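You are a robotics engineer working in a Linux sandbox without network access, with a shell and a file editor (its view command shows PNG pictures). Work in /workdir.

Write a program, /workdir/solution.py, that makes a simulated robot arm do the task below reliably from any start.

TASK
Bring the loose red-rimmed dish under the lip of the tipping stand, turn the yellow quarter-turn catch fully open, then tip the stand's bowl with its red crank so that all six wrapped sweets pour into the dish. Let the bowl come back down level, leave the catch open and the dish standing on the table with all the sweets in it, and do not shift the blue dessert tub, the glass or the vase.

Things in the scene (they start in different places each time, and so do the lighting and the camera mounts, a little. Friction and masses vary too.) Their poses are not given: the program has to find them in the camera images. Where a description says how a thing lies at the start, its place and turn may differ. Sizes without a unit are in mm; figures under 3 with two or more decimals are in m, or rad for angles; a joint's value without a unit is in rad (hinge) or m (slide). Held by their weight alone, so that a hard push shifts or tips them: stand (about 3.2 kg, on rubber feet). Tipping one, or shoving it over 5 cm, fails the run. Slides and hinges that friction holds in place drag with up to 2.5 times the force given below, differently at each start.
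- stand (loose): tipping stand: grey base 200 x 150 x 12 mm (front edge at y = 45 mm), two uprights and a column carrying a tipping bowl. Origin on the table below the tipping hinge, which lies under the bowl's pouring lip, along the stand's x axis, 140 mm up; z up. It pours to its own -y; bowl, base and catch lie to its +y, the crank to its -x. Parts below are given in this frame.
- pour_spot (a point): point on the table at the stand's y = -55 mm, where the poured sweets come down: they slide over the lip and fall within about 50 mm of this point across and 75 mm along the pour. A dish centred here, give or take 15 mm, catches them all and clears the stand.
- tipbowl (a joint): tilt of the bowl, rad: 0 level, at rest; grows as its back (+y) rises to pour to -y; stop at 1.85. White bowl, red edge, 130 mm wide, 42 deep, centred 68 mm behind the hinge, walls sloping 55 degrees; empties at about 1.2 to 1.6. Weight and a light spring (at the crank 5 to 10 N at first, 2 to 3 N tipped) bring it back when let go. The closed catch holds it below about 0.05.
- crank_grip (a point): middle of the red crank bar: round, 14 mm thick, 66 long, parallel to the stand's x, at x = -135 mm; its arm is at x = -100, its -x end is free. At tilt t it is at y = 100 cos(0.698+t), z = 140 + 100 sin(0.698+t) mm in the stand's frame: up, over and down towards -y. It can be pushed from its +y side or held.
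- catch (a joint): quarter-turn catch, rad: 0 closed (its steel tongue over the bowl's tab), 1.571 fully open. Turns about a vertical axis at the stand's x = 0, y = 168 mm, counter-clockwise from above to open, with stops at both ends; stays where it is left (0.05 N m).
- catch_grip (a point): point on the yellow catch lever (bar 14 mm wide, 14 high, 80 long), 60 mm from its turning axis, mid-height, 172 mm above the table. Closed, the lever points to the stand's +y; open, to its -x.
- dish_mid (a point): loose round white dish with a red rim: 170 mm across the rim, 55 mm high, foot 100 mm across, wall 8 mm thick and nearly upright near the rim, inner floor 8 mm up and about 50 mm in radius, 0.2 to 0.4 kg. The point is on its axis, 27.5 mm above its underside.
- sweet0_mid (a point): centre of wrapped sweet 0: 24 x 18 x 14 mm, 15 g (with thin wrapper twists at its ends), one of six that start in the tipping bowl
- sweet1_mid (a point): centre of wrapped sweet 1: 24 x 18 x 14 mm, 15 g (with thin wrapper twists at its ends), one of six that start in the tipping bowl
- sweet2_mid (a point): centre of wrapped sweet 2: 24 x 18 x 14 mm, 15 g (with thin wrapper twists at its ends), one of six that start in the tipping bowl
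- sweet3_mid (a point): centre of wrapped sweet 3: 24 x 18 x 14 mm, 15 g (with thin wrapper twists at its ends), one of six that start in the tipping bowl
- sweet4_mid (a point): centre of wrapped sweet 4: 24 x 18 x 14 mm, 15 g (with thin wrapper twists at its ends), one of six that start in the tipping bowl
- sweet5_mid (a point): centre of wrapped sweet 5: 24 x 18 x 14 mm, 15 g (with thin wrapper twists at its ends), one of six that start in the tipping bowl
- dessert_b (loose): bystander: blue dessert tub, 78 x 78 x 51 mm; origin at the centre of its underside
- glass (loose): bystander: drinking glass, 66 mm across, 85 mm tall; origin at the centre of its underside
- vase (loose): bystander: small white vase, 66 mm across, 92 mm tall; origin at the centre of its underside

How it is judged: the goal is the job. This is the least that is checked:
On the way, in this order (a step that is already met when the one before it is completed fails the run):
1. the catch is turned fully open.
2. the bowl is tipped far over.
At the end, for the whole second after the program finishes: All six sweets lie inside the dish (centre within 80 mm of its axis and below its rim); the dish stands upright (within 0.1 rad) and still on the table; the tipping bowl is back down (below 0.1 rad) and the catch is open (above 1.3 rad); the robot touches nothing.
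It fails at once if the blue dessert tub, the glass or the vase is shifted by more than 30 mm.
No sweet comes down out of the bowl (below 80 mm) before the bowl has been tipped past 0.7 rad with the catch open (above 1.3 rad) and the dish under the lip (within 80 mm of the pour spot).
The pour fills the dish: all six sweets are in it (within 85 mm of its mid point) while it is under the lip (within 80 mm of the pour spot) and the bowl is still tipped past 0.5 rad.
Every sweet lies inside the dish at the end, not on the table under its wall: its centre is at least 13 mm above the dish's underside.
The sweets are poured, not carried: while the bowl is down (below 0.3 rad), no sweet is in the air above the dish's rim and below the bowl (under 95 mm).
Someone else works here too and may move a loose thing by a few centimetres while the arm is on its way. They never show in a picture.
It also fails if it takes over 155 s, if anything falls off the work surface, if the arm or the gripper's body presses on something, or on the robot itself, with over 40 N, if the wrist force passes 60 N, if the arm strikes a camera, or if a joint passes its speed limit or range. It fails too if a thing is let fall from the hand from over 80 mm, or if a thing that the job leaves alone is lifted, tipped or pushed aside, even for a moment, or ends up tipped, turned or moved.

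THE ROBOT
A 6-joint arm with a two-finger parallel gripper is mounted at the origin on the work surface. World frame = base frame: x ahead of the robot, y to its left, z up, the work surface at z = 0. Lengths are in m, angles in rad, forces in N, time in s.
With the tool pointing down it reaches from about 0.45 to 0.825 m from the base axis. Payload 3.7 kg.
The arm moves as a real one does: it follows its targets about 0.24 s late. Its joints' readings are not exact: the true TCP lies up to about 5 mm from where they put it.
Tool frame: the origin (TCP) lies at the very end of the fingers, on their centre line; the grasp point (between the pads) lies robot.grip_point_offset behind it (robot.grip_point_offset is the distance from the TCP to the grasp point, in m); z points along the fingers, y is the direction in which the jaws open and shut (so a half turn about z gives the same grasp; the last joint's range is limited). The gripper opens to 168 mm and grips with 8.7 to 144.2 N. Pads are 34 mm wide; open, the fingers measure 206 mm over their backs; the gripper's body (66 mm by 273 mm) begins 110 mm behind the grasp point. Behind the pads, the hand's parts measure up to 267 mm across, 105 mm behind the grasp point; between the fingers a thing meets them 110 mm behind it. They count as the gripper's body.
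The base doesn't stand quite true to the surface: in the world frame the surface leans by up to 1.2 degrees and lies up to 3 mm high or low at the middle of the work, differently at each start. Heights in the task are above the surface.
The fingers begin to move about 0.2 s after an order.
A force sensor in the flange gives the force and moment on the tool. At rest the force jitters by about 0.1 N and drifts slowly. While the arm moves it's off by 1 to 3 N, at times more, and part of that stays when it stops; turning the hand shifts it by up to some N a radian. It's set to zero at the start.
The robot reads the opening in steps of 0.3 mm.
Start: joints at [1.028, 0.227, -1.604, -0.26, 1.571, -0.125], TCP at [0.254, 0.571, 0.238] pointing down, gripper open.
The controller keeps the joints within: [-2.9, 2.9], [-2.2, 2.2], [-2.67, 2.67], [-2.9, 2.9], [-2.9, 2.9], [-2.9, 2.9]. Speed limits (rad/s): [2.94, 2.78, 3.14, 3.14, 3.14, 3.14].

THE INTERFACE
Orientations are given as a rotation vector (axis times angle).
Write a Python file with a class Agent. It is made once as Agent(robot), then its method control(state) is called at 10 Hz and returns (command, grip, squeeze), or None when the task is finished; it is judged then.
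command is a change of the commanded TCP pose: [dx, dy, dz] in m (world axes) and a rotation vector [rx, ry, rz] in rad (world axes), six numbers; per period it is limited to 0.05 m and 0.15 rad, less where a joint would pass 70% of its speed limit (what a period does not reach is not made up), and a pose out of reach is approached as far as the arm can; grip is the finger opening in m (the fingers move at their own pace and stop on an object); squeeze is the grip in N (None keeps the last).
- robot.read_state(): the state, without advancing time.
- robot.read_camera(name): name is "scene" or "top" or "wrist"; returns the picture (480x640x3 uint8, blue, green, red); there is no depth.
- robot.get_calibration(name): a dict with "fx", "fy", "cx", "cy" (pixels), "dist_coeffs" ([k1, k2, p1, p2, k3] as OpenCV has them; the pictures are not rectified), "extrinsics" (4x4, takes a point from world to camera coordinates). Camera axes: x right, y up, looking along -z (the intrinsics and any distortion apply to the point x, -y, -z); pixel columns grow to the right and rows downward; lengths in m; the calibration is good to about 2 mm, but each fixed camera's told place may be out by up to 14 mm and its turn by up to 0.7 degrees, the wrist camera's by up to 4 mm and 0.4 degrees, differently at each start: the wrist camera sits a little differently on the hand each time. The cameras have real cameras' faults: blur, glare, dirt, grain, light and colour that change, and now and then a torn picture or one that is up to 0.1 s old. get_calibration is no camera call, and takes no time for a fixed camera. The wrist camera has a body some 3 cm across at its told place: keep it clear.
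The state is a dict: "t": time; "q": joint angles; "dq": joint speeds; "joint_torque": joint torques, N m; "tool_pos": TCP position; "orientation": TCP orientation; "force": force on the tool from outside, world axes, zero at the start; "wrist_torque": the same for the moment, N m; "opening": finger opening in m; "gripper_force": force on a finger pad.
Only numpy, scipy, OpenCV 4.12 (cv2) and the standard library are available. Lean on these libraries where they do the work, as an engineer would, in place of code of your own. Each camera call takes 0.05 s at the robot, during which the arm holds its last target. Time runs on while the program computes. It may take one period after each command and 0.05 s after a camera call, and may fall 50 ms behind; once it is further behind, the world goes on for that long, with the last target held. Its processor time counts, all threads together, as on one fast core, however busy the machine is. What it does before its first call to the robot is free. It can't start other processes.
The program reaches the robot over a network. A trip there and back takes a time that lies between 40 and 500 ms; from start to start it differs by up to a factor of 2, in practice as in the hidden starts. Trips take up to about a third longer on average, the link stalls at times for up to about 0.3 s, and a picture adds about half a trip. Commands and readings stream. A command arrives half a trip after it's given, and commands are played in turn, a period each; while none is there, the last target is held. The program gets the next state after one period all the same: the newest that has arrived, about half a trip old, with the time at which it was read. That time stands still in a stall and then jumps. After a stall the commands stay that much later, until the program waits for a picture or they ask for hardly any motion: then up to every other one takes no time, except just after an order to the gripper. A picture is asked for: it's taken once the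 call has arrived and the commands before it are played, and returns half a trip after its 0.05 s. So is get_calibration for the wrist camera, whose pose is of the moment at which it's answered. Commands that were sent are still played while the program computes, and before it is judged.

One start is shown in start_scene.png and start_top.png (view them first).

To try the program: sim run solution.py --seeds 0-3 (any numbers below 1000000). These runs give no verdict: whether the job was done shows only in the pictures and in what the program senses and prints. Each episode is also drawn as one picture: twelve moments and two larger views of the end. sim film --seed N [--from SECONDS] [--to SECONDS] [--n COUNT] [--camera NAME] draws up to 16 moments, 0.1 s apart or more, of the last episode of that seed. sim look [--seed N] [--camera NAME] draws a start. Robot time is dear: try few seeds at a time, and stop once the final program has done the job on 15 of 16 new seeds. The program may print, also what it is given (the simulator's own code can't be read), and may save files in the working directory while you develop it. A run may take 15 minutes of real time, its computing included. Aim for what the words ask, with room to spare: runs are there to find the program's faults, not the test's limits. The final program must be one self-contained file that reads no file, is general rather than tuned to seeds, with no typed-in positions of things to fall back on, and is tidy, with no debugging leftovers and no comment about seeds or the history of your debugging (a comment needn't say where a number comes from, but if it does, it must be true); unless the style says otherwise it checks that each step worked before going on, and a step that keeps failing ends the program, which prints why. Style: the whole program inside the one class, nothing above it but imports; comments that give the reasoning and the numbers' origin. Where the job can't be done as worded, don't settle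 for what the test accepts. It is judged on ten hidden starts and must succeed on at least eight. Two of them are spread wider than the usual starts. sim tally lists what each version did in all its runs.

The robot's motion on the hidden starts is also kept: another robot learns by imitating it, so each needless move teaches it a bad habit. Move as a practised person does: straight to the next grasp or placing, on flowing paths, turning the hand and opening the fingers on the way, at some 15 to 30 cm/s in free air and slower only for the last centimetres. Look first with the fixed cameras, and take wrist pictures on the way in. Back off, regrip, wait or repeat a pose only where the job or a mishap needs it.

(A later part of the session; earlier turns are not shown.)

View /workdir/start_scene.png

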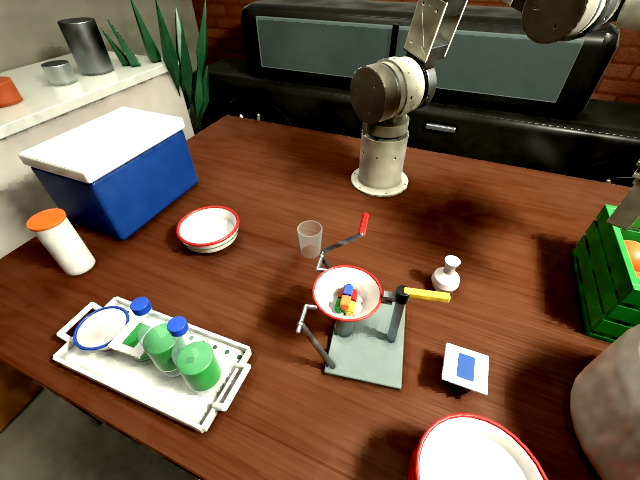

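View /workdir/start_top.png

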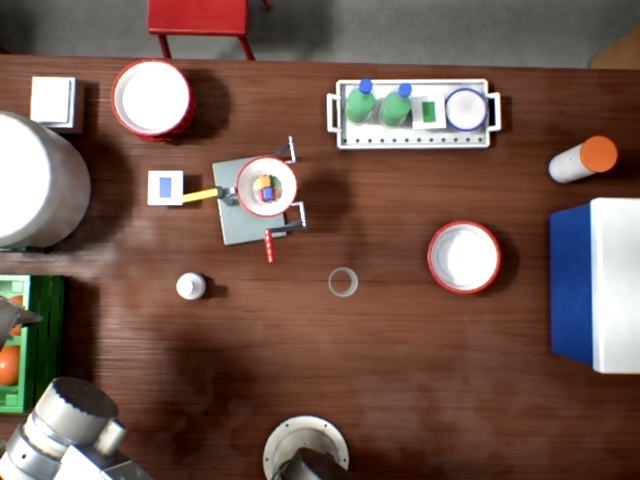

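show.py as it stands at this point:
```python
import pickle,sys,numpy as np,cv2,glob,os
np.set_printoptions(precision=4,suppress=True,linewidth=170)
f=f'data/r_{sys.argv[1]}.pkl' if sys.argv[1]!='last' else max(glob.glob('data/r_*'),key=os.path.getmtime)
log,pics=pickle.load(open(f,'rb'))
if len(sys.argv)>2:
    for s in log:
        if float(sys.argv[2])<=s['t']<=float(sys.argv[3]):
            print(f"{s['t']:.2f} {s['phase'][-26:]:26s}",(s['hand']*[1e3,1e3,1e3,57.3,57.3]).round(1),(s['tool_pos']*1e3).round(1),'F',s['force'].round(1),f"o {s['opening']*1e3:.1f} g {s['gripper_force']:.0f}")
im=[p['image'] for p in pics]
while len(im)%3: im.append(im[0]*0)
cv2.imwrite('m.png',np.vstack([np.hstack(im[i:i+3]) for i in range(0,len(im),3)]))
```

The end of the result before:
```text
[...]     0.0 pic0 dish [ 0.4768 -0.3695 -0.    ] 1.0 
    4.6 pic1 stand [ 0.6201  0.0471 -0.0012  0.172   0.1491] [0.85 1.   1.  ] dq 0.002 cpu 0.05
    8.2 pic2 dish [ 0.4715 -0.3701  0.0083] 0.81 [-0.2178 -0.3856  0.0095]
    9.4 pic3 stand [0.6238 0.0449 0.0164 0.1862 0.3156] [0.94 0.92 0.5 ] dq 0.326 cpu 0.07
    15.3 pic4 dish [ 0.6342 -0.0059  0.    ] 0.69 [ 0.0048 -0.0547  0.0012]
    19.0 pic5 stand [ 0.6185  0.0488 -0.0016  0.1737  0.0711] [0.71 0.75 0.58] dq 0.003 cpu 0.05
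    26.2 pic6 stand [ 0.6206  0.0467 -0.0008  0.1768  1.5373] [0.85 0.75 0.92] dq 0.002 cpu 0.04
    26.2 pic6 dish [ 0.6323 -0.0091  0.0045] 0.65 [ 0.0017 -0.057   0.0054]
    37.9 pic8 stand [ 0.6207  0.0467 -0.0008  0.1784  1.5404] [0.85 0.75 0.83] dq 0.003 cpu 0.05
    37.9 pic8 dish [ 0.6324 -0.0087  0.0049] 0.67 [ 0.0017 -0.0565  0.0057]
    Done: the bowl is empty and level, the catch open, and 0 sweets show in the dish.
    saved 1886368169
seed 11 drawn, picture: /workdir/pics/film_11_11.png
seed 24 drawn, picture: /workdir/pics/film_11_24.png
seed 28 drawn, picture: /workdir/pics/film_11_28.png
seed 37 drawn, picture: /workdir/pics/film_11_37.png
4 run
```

```bash
cd /workdir; python3 show.py 1319909486; cat > pk.py <<'E'
import pickle,sys,numpy as np
for h in sys.argv[1:]:
    log,p=pickle.load(open(f'data/r_{h}.pkl','rb')); print(h)
    base=None; ph=None; out=[]
    for s in log:
        k=s['phase'].split('/'); k='/'.join(k[:2])
        if k!=ph:
            ph=k; out.append([k,s['t'],0,None,0])
        f=s['force']-log[20]['force']*0; n=np.linalg.norm(f)
        if n>out[-1][2]: out[-1][2]=n; out[-1][3]=f.round(0); out[-1][4]=s['t']
    for o in out:
        if o[2]>9: print('  ',o[0],round(o[1],1),o[3],round(o[4],1))
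E
python3 pk.py 2583051834 3007575530 1886368169 184106127; python3 -c "
import pickle,cv2,numpy as np
im=[]
for h in (2583051834,3007575530,1886368169,184106127):
    log,p=pickle.load(open(f'data/r_{h}.pkl','rb')); im.append(np.hstack([x['image'][:360] for x in (p[-4],p[-2],p[-1])]))
cv2.imwrite('z.png',np.vstack(im))"
```

View /workdir/m.png

View /workdir/z.png

```text
2583051834
   bring_dish/look_at_dish 15.2 [-8.  1. 20.] 15.7
   open_catch/hold 25.3 [ 4.  8. -2.] 25.4
   open_catch/inspect 25.5 [ 2. 13.  4.] 26.0
3007575530
   bring_dish/look_at_dish 12.7 [-11.  -1.  27.] 13.0
   open_catch/inspect 22.4 [ 2. 10.  1.] 22.8
1886368169
   bring_dish/look_at_dish 14.1 [-3.  0. 22.] 14.4
   open_catch/hold 23.3 [ 3. 10. -1.] 23.4
   open_catch/inspect 23.5 [-0. 13.  2.] 23.8
   pour/sweep 27.6 [2. 9. 1.] 29.6
184106127
   bring_dish/look_at_dish 13.5 [-6. -1. 16.] 13.9
   open_catch/hold 24.3 [-2. 11.  2.] 25.1
   open_catch/released 25.1 [-2. 12.  3.] 25.9
```

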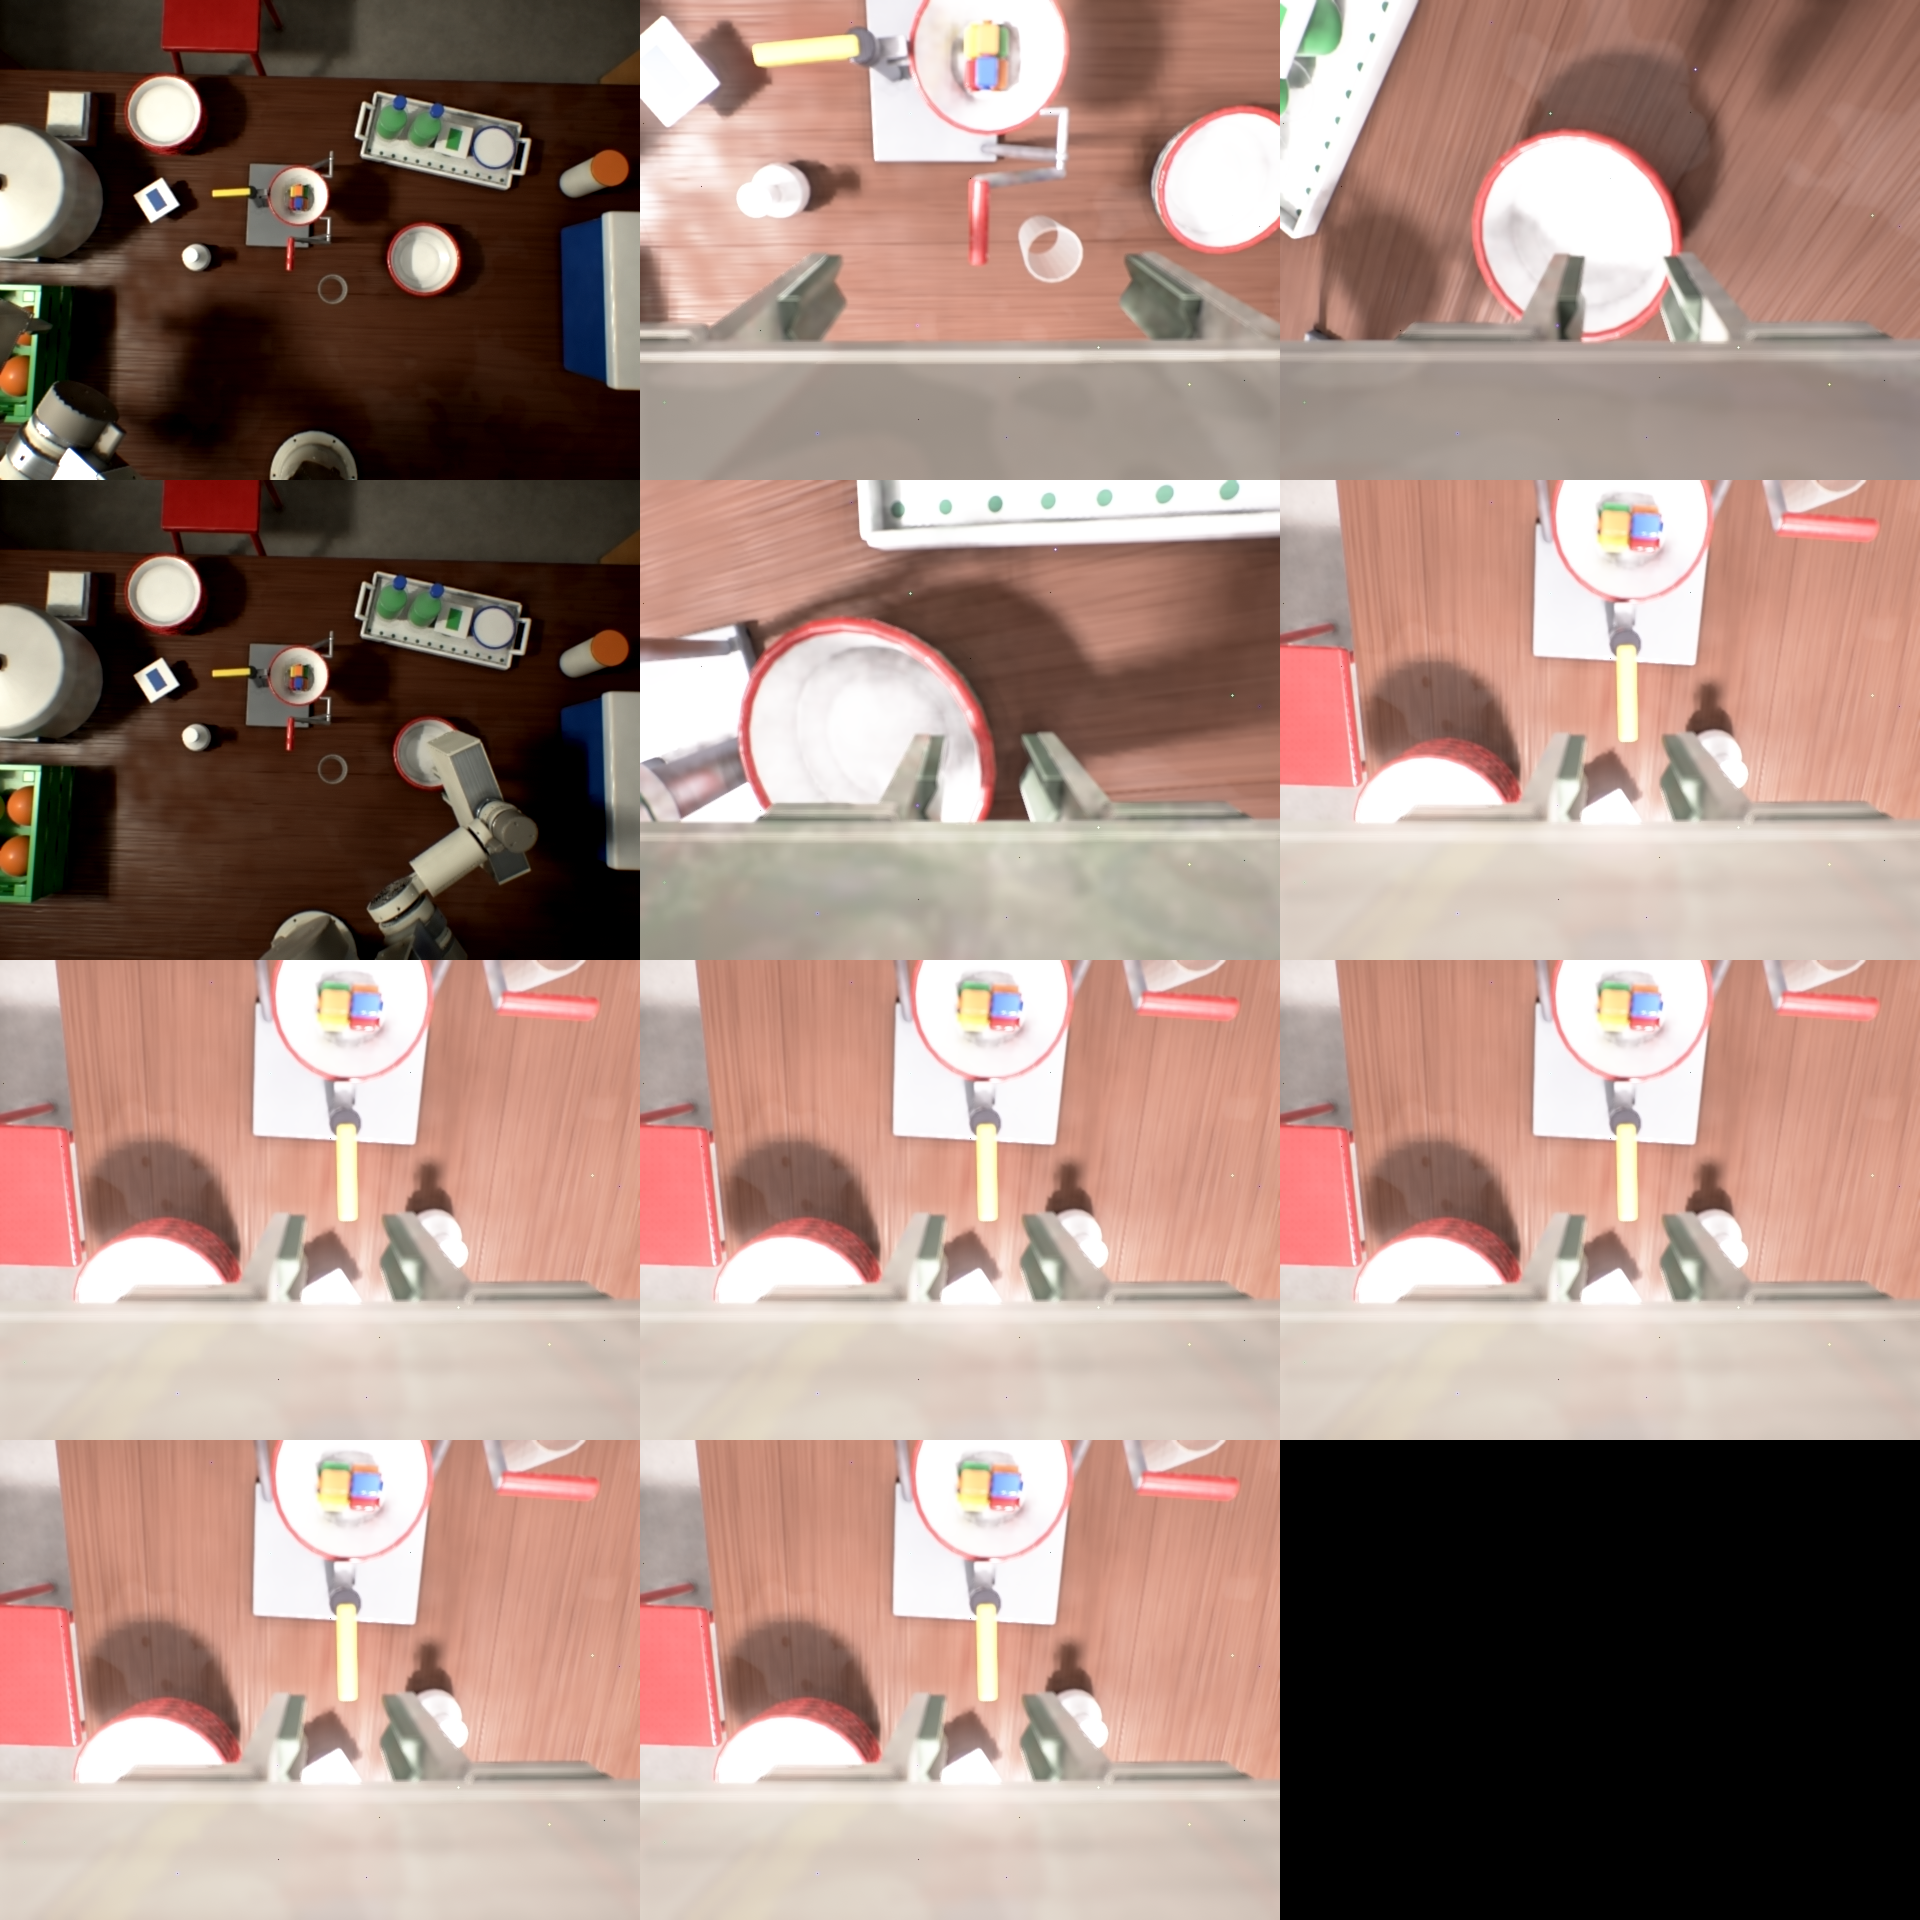

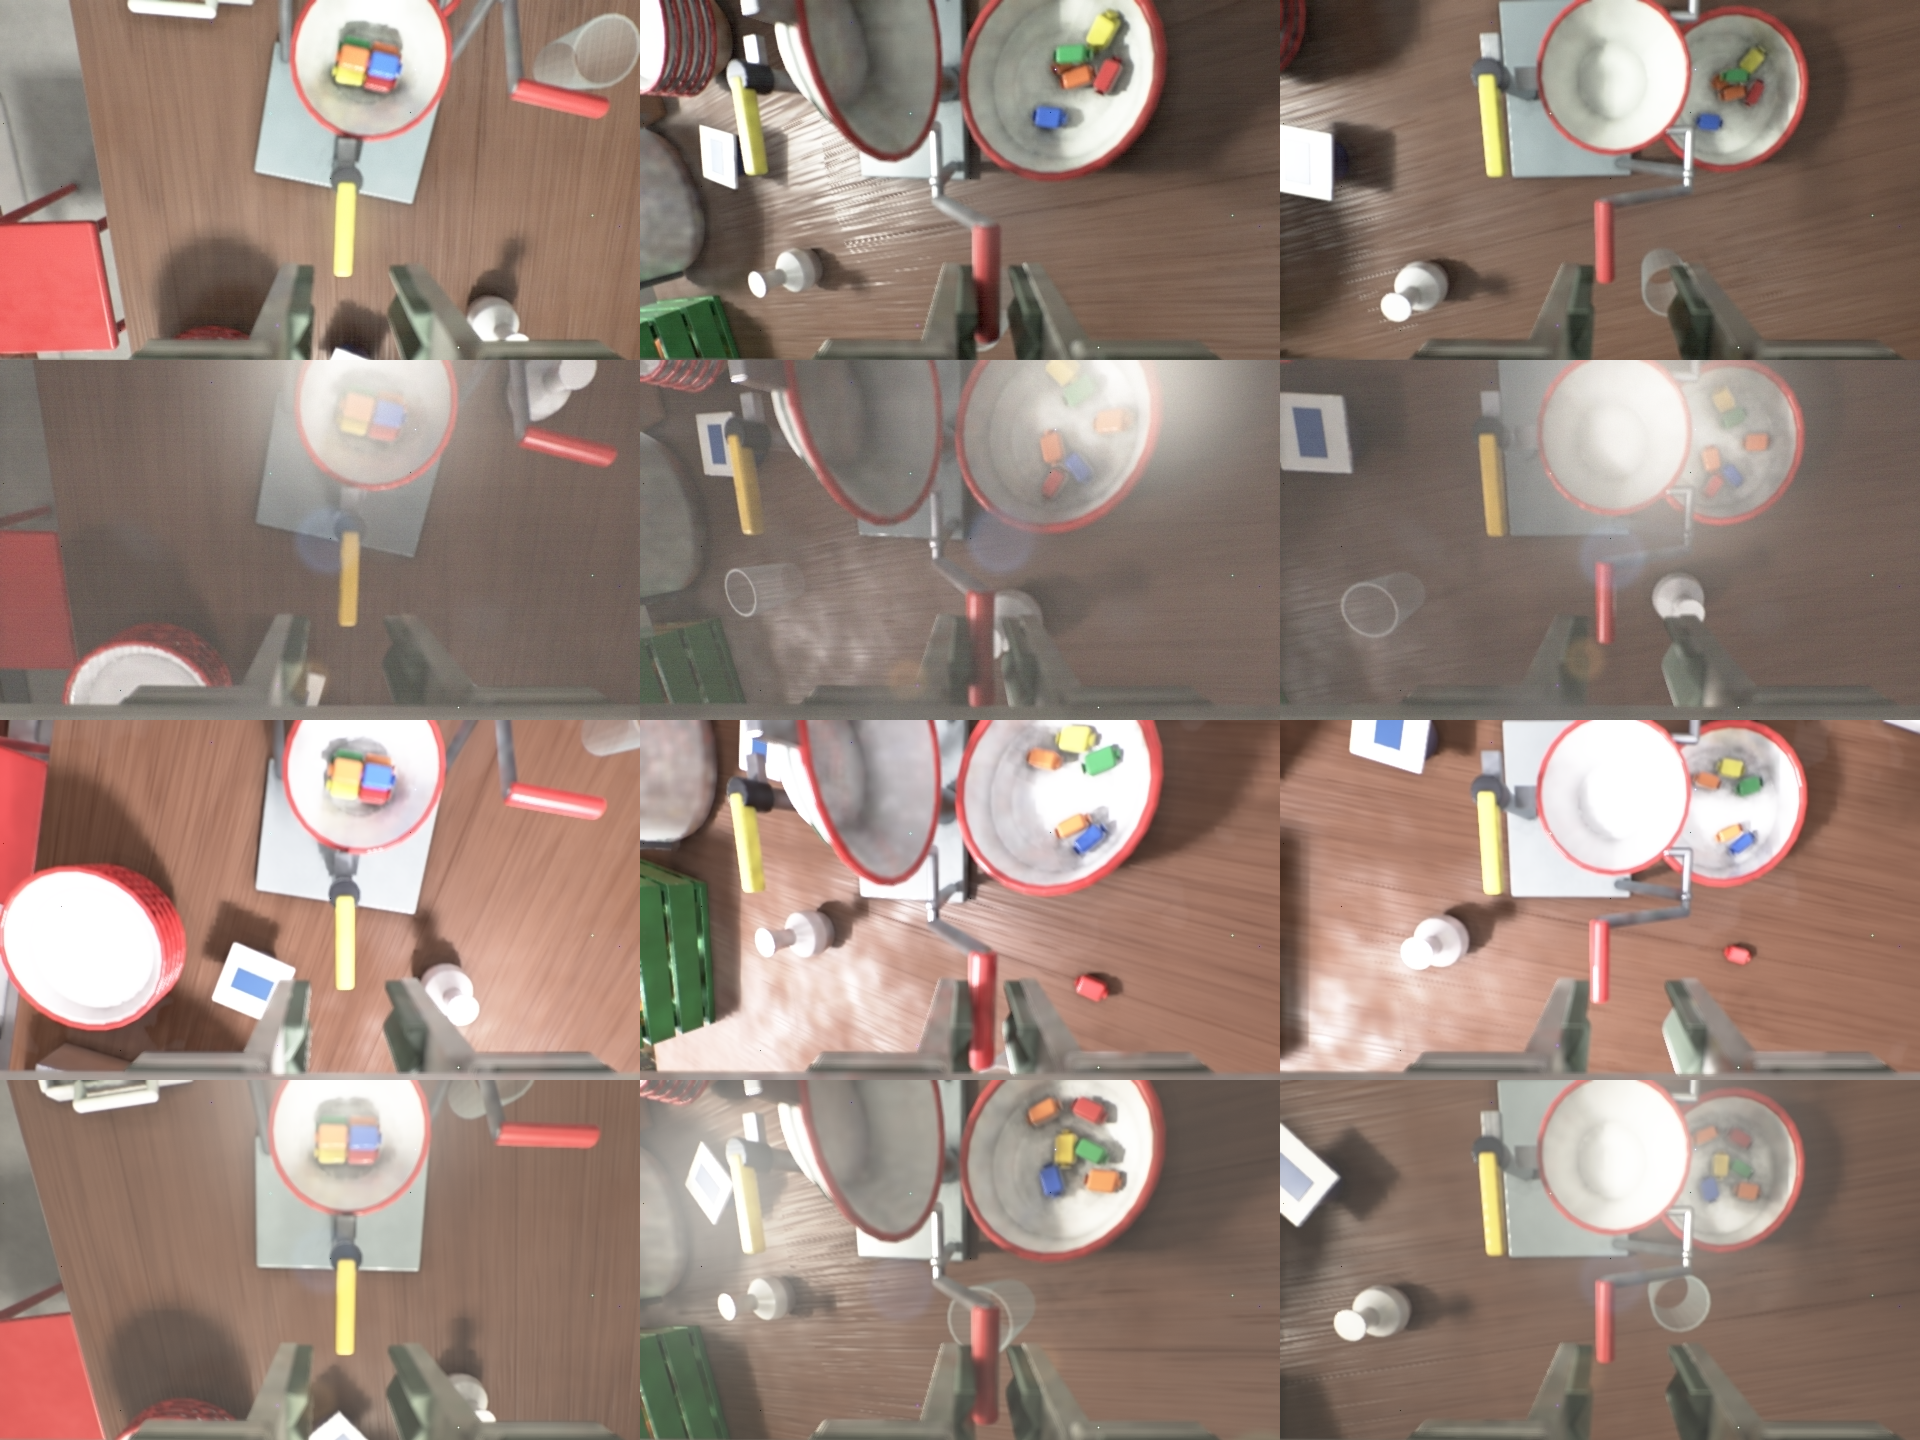

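```bash
cd /workdir; python3 show.py 1886368169 27.5 33.5 | awk 'NR%2==0'; sim film --seed 37 --from 30.0 --to 31.5 --n 16 --camera wrist
```

```text
27.65 pour/sweep                 [473.2  86.8 182.3  10.1 -27.4] [470.7 100.1 207.4] F [ 2.2  3.2 -1.9] o 45.9 g 0
27.86 pour/sweep                 [473.4  85.7 183.9  10.1 -26.7] [472.6  92.5 193.6] F [ 2.   2.4 -1.3] o 45.9 g 0
28.05 pour/sweep                 [473.8  83.4 186.9  10.1 -25.4] [473.2  88.2 185.7] F [ 2.   1.9 -2.2] o 45.9 g 0
28.26 pour/sweep                 [474.4  79.9 191.   10.1 -23.5] [473.6  87.4 183.7] F [ 1.2  1.8 -2.1] o 36.5 g 0
28.45 pour/sweep                 [475.3  74.9 196.1  10.1 -20.9] [473.5  86.7 183.2] F [ 1.8  2.2 -1.9] o 21.3 g 0
28.66 pour/sweep                 [476.5  68.4 201.5  10.1 -17.9] [473.6  85.5 185.2] F [ 1.9  4.2 -5.9] o 21.0 g 1
28.85 pour/sweep                 [477.9  60.3 206.9  10.1 -14.4] [474.2  82.9 188.7] F [ 0.1  4.9 -3.7] o 21.0 g 2
29.05 pour/sweep                 [479.6  50.8 211.6  10.1 -10.6] [475.   78.9 193.3] F [-0.5  6.8 -1.9] o 21.0 g 2
29.25 pour/sweep                 [481.6  40.1 215.3  10.1  -6.5] [475.8  73.6 198.2] F [1.9 9.1 0.9] o 21.0 g 2
29.46 pour/sweep                 [483.6  28.6 217.4  10.1  -2.2] [477.   66.4 203.7] F [1.2 9.2 1.7] o 21.0 g 2
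29.64 pour/sweep                 [485.7  16.7 217.9  10.1   2.1] [478.4  58.8 208.3] F [1.  8.6 1.2] o 21.0 g 2
29.86 pour/sweep                 [487.8   5.  216.7  10.1   6.3] [480.4  48.  213.2] F [0.8 7.7 2.8] o 21.0 g 2
30.04 pour/sweep                 [489.8  -5.9 213.9  10.1  10.4] [482.2  37.8 216.2] F [1.7 7.4 2.9] o 21.0 g 2
30.26 pour/sweep                 [491.5 -15.8 209.9  10.1  14.2] [484.4  25.1 218.4] F [ 5.2  5.8 -1.4] o 21.0 g 2
30.45 pour/sweep                 [493.1 -24.2 205.2  10.1  17.7] [486.5  13.8 218.6] F [ 3.7  6.3 -0. ] o 21.0 g 2
30.65 pour/sweep                 [494.3 -31.2 200.3  10.1  20.8] [488.6   2.2 217. ] F [2.8 5.7 2.1] o 21.0 g 1
30.86 pour/sweep                 [495.2 -36.5 195.7  10.1  23.3] [490.5  -9.1 213.8] F [3.3 4.3 2.1] o 21.0 g 1
31.05 pour/sweep                 [495.9 -40.4 191.8  10.1  25.2] [492.  -18.1 209.5] F [1.6 3.9 2.9] o 21.0 g 1
31.25 pour/sweep                 [496.4 -42.9 189.   10.1  26.6] [493.3 -25.8 204. ] F [1.5 4.  2.5] o 21.0 g 1
31.46 pour/sweep                 [496.6 -44.1 187.6  10.1  27.2] [494.6 -32.4 199. ] F [1.8 3.5 2.6] o 21.0 g 1
31.64 pour/settle/hold           [496.6 -44.3 187.4  10.1  27.3] [495.5 -36.9 195.1] F [1.  3.4 2.4] o 21.0 g 1
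31.85 pour/settle/hold           [496.6 -44.3 187.4  10.1  27.3] [496.2 -40.5 191.5] F [1.2 3.5 2.3] o 21.0 g 1
32.06 pour/settle/hold           [496.6 -44.3 187.4  10.1  27.3] [496.6 -42.7 189.1] F [1.8 3.5 1.8] o 21.0 g 1
32.92 pour/sweep                 [496.3 -42.6 189.4  10.1  26.4] [496.8 -43.9 187.9] F [1.  4.8 0.9] o 21.0 g 1
33.12 pour/sweep                 [495.4 -37.3 195.   10.1  23.7] [496.8 -43.9 187.9] F [0.8 4.8 0.8] o 21.0 g 1
33.31 pour/sweep                 [493.7 -27.9 202.7  10.1  19.3] [496.8 -43.9 187.9] F [0.8 4.5 0.6] o 21.0 g 1
picture: /workdir/pics/part_0_37.png
```

View /workdir/pics/part_0_37.png

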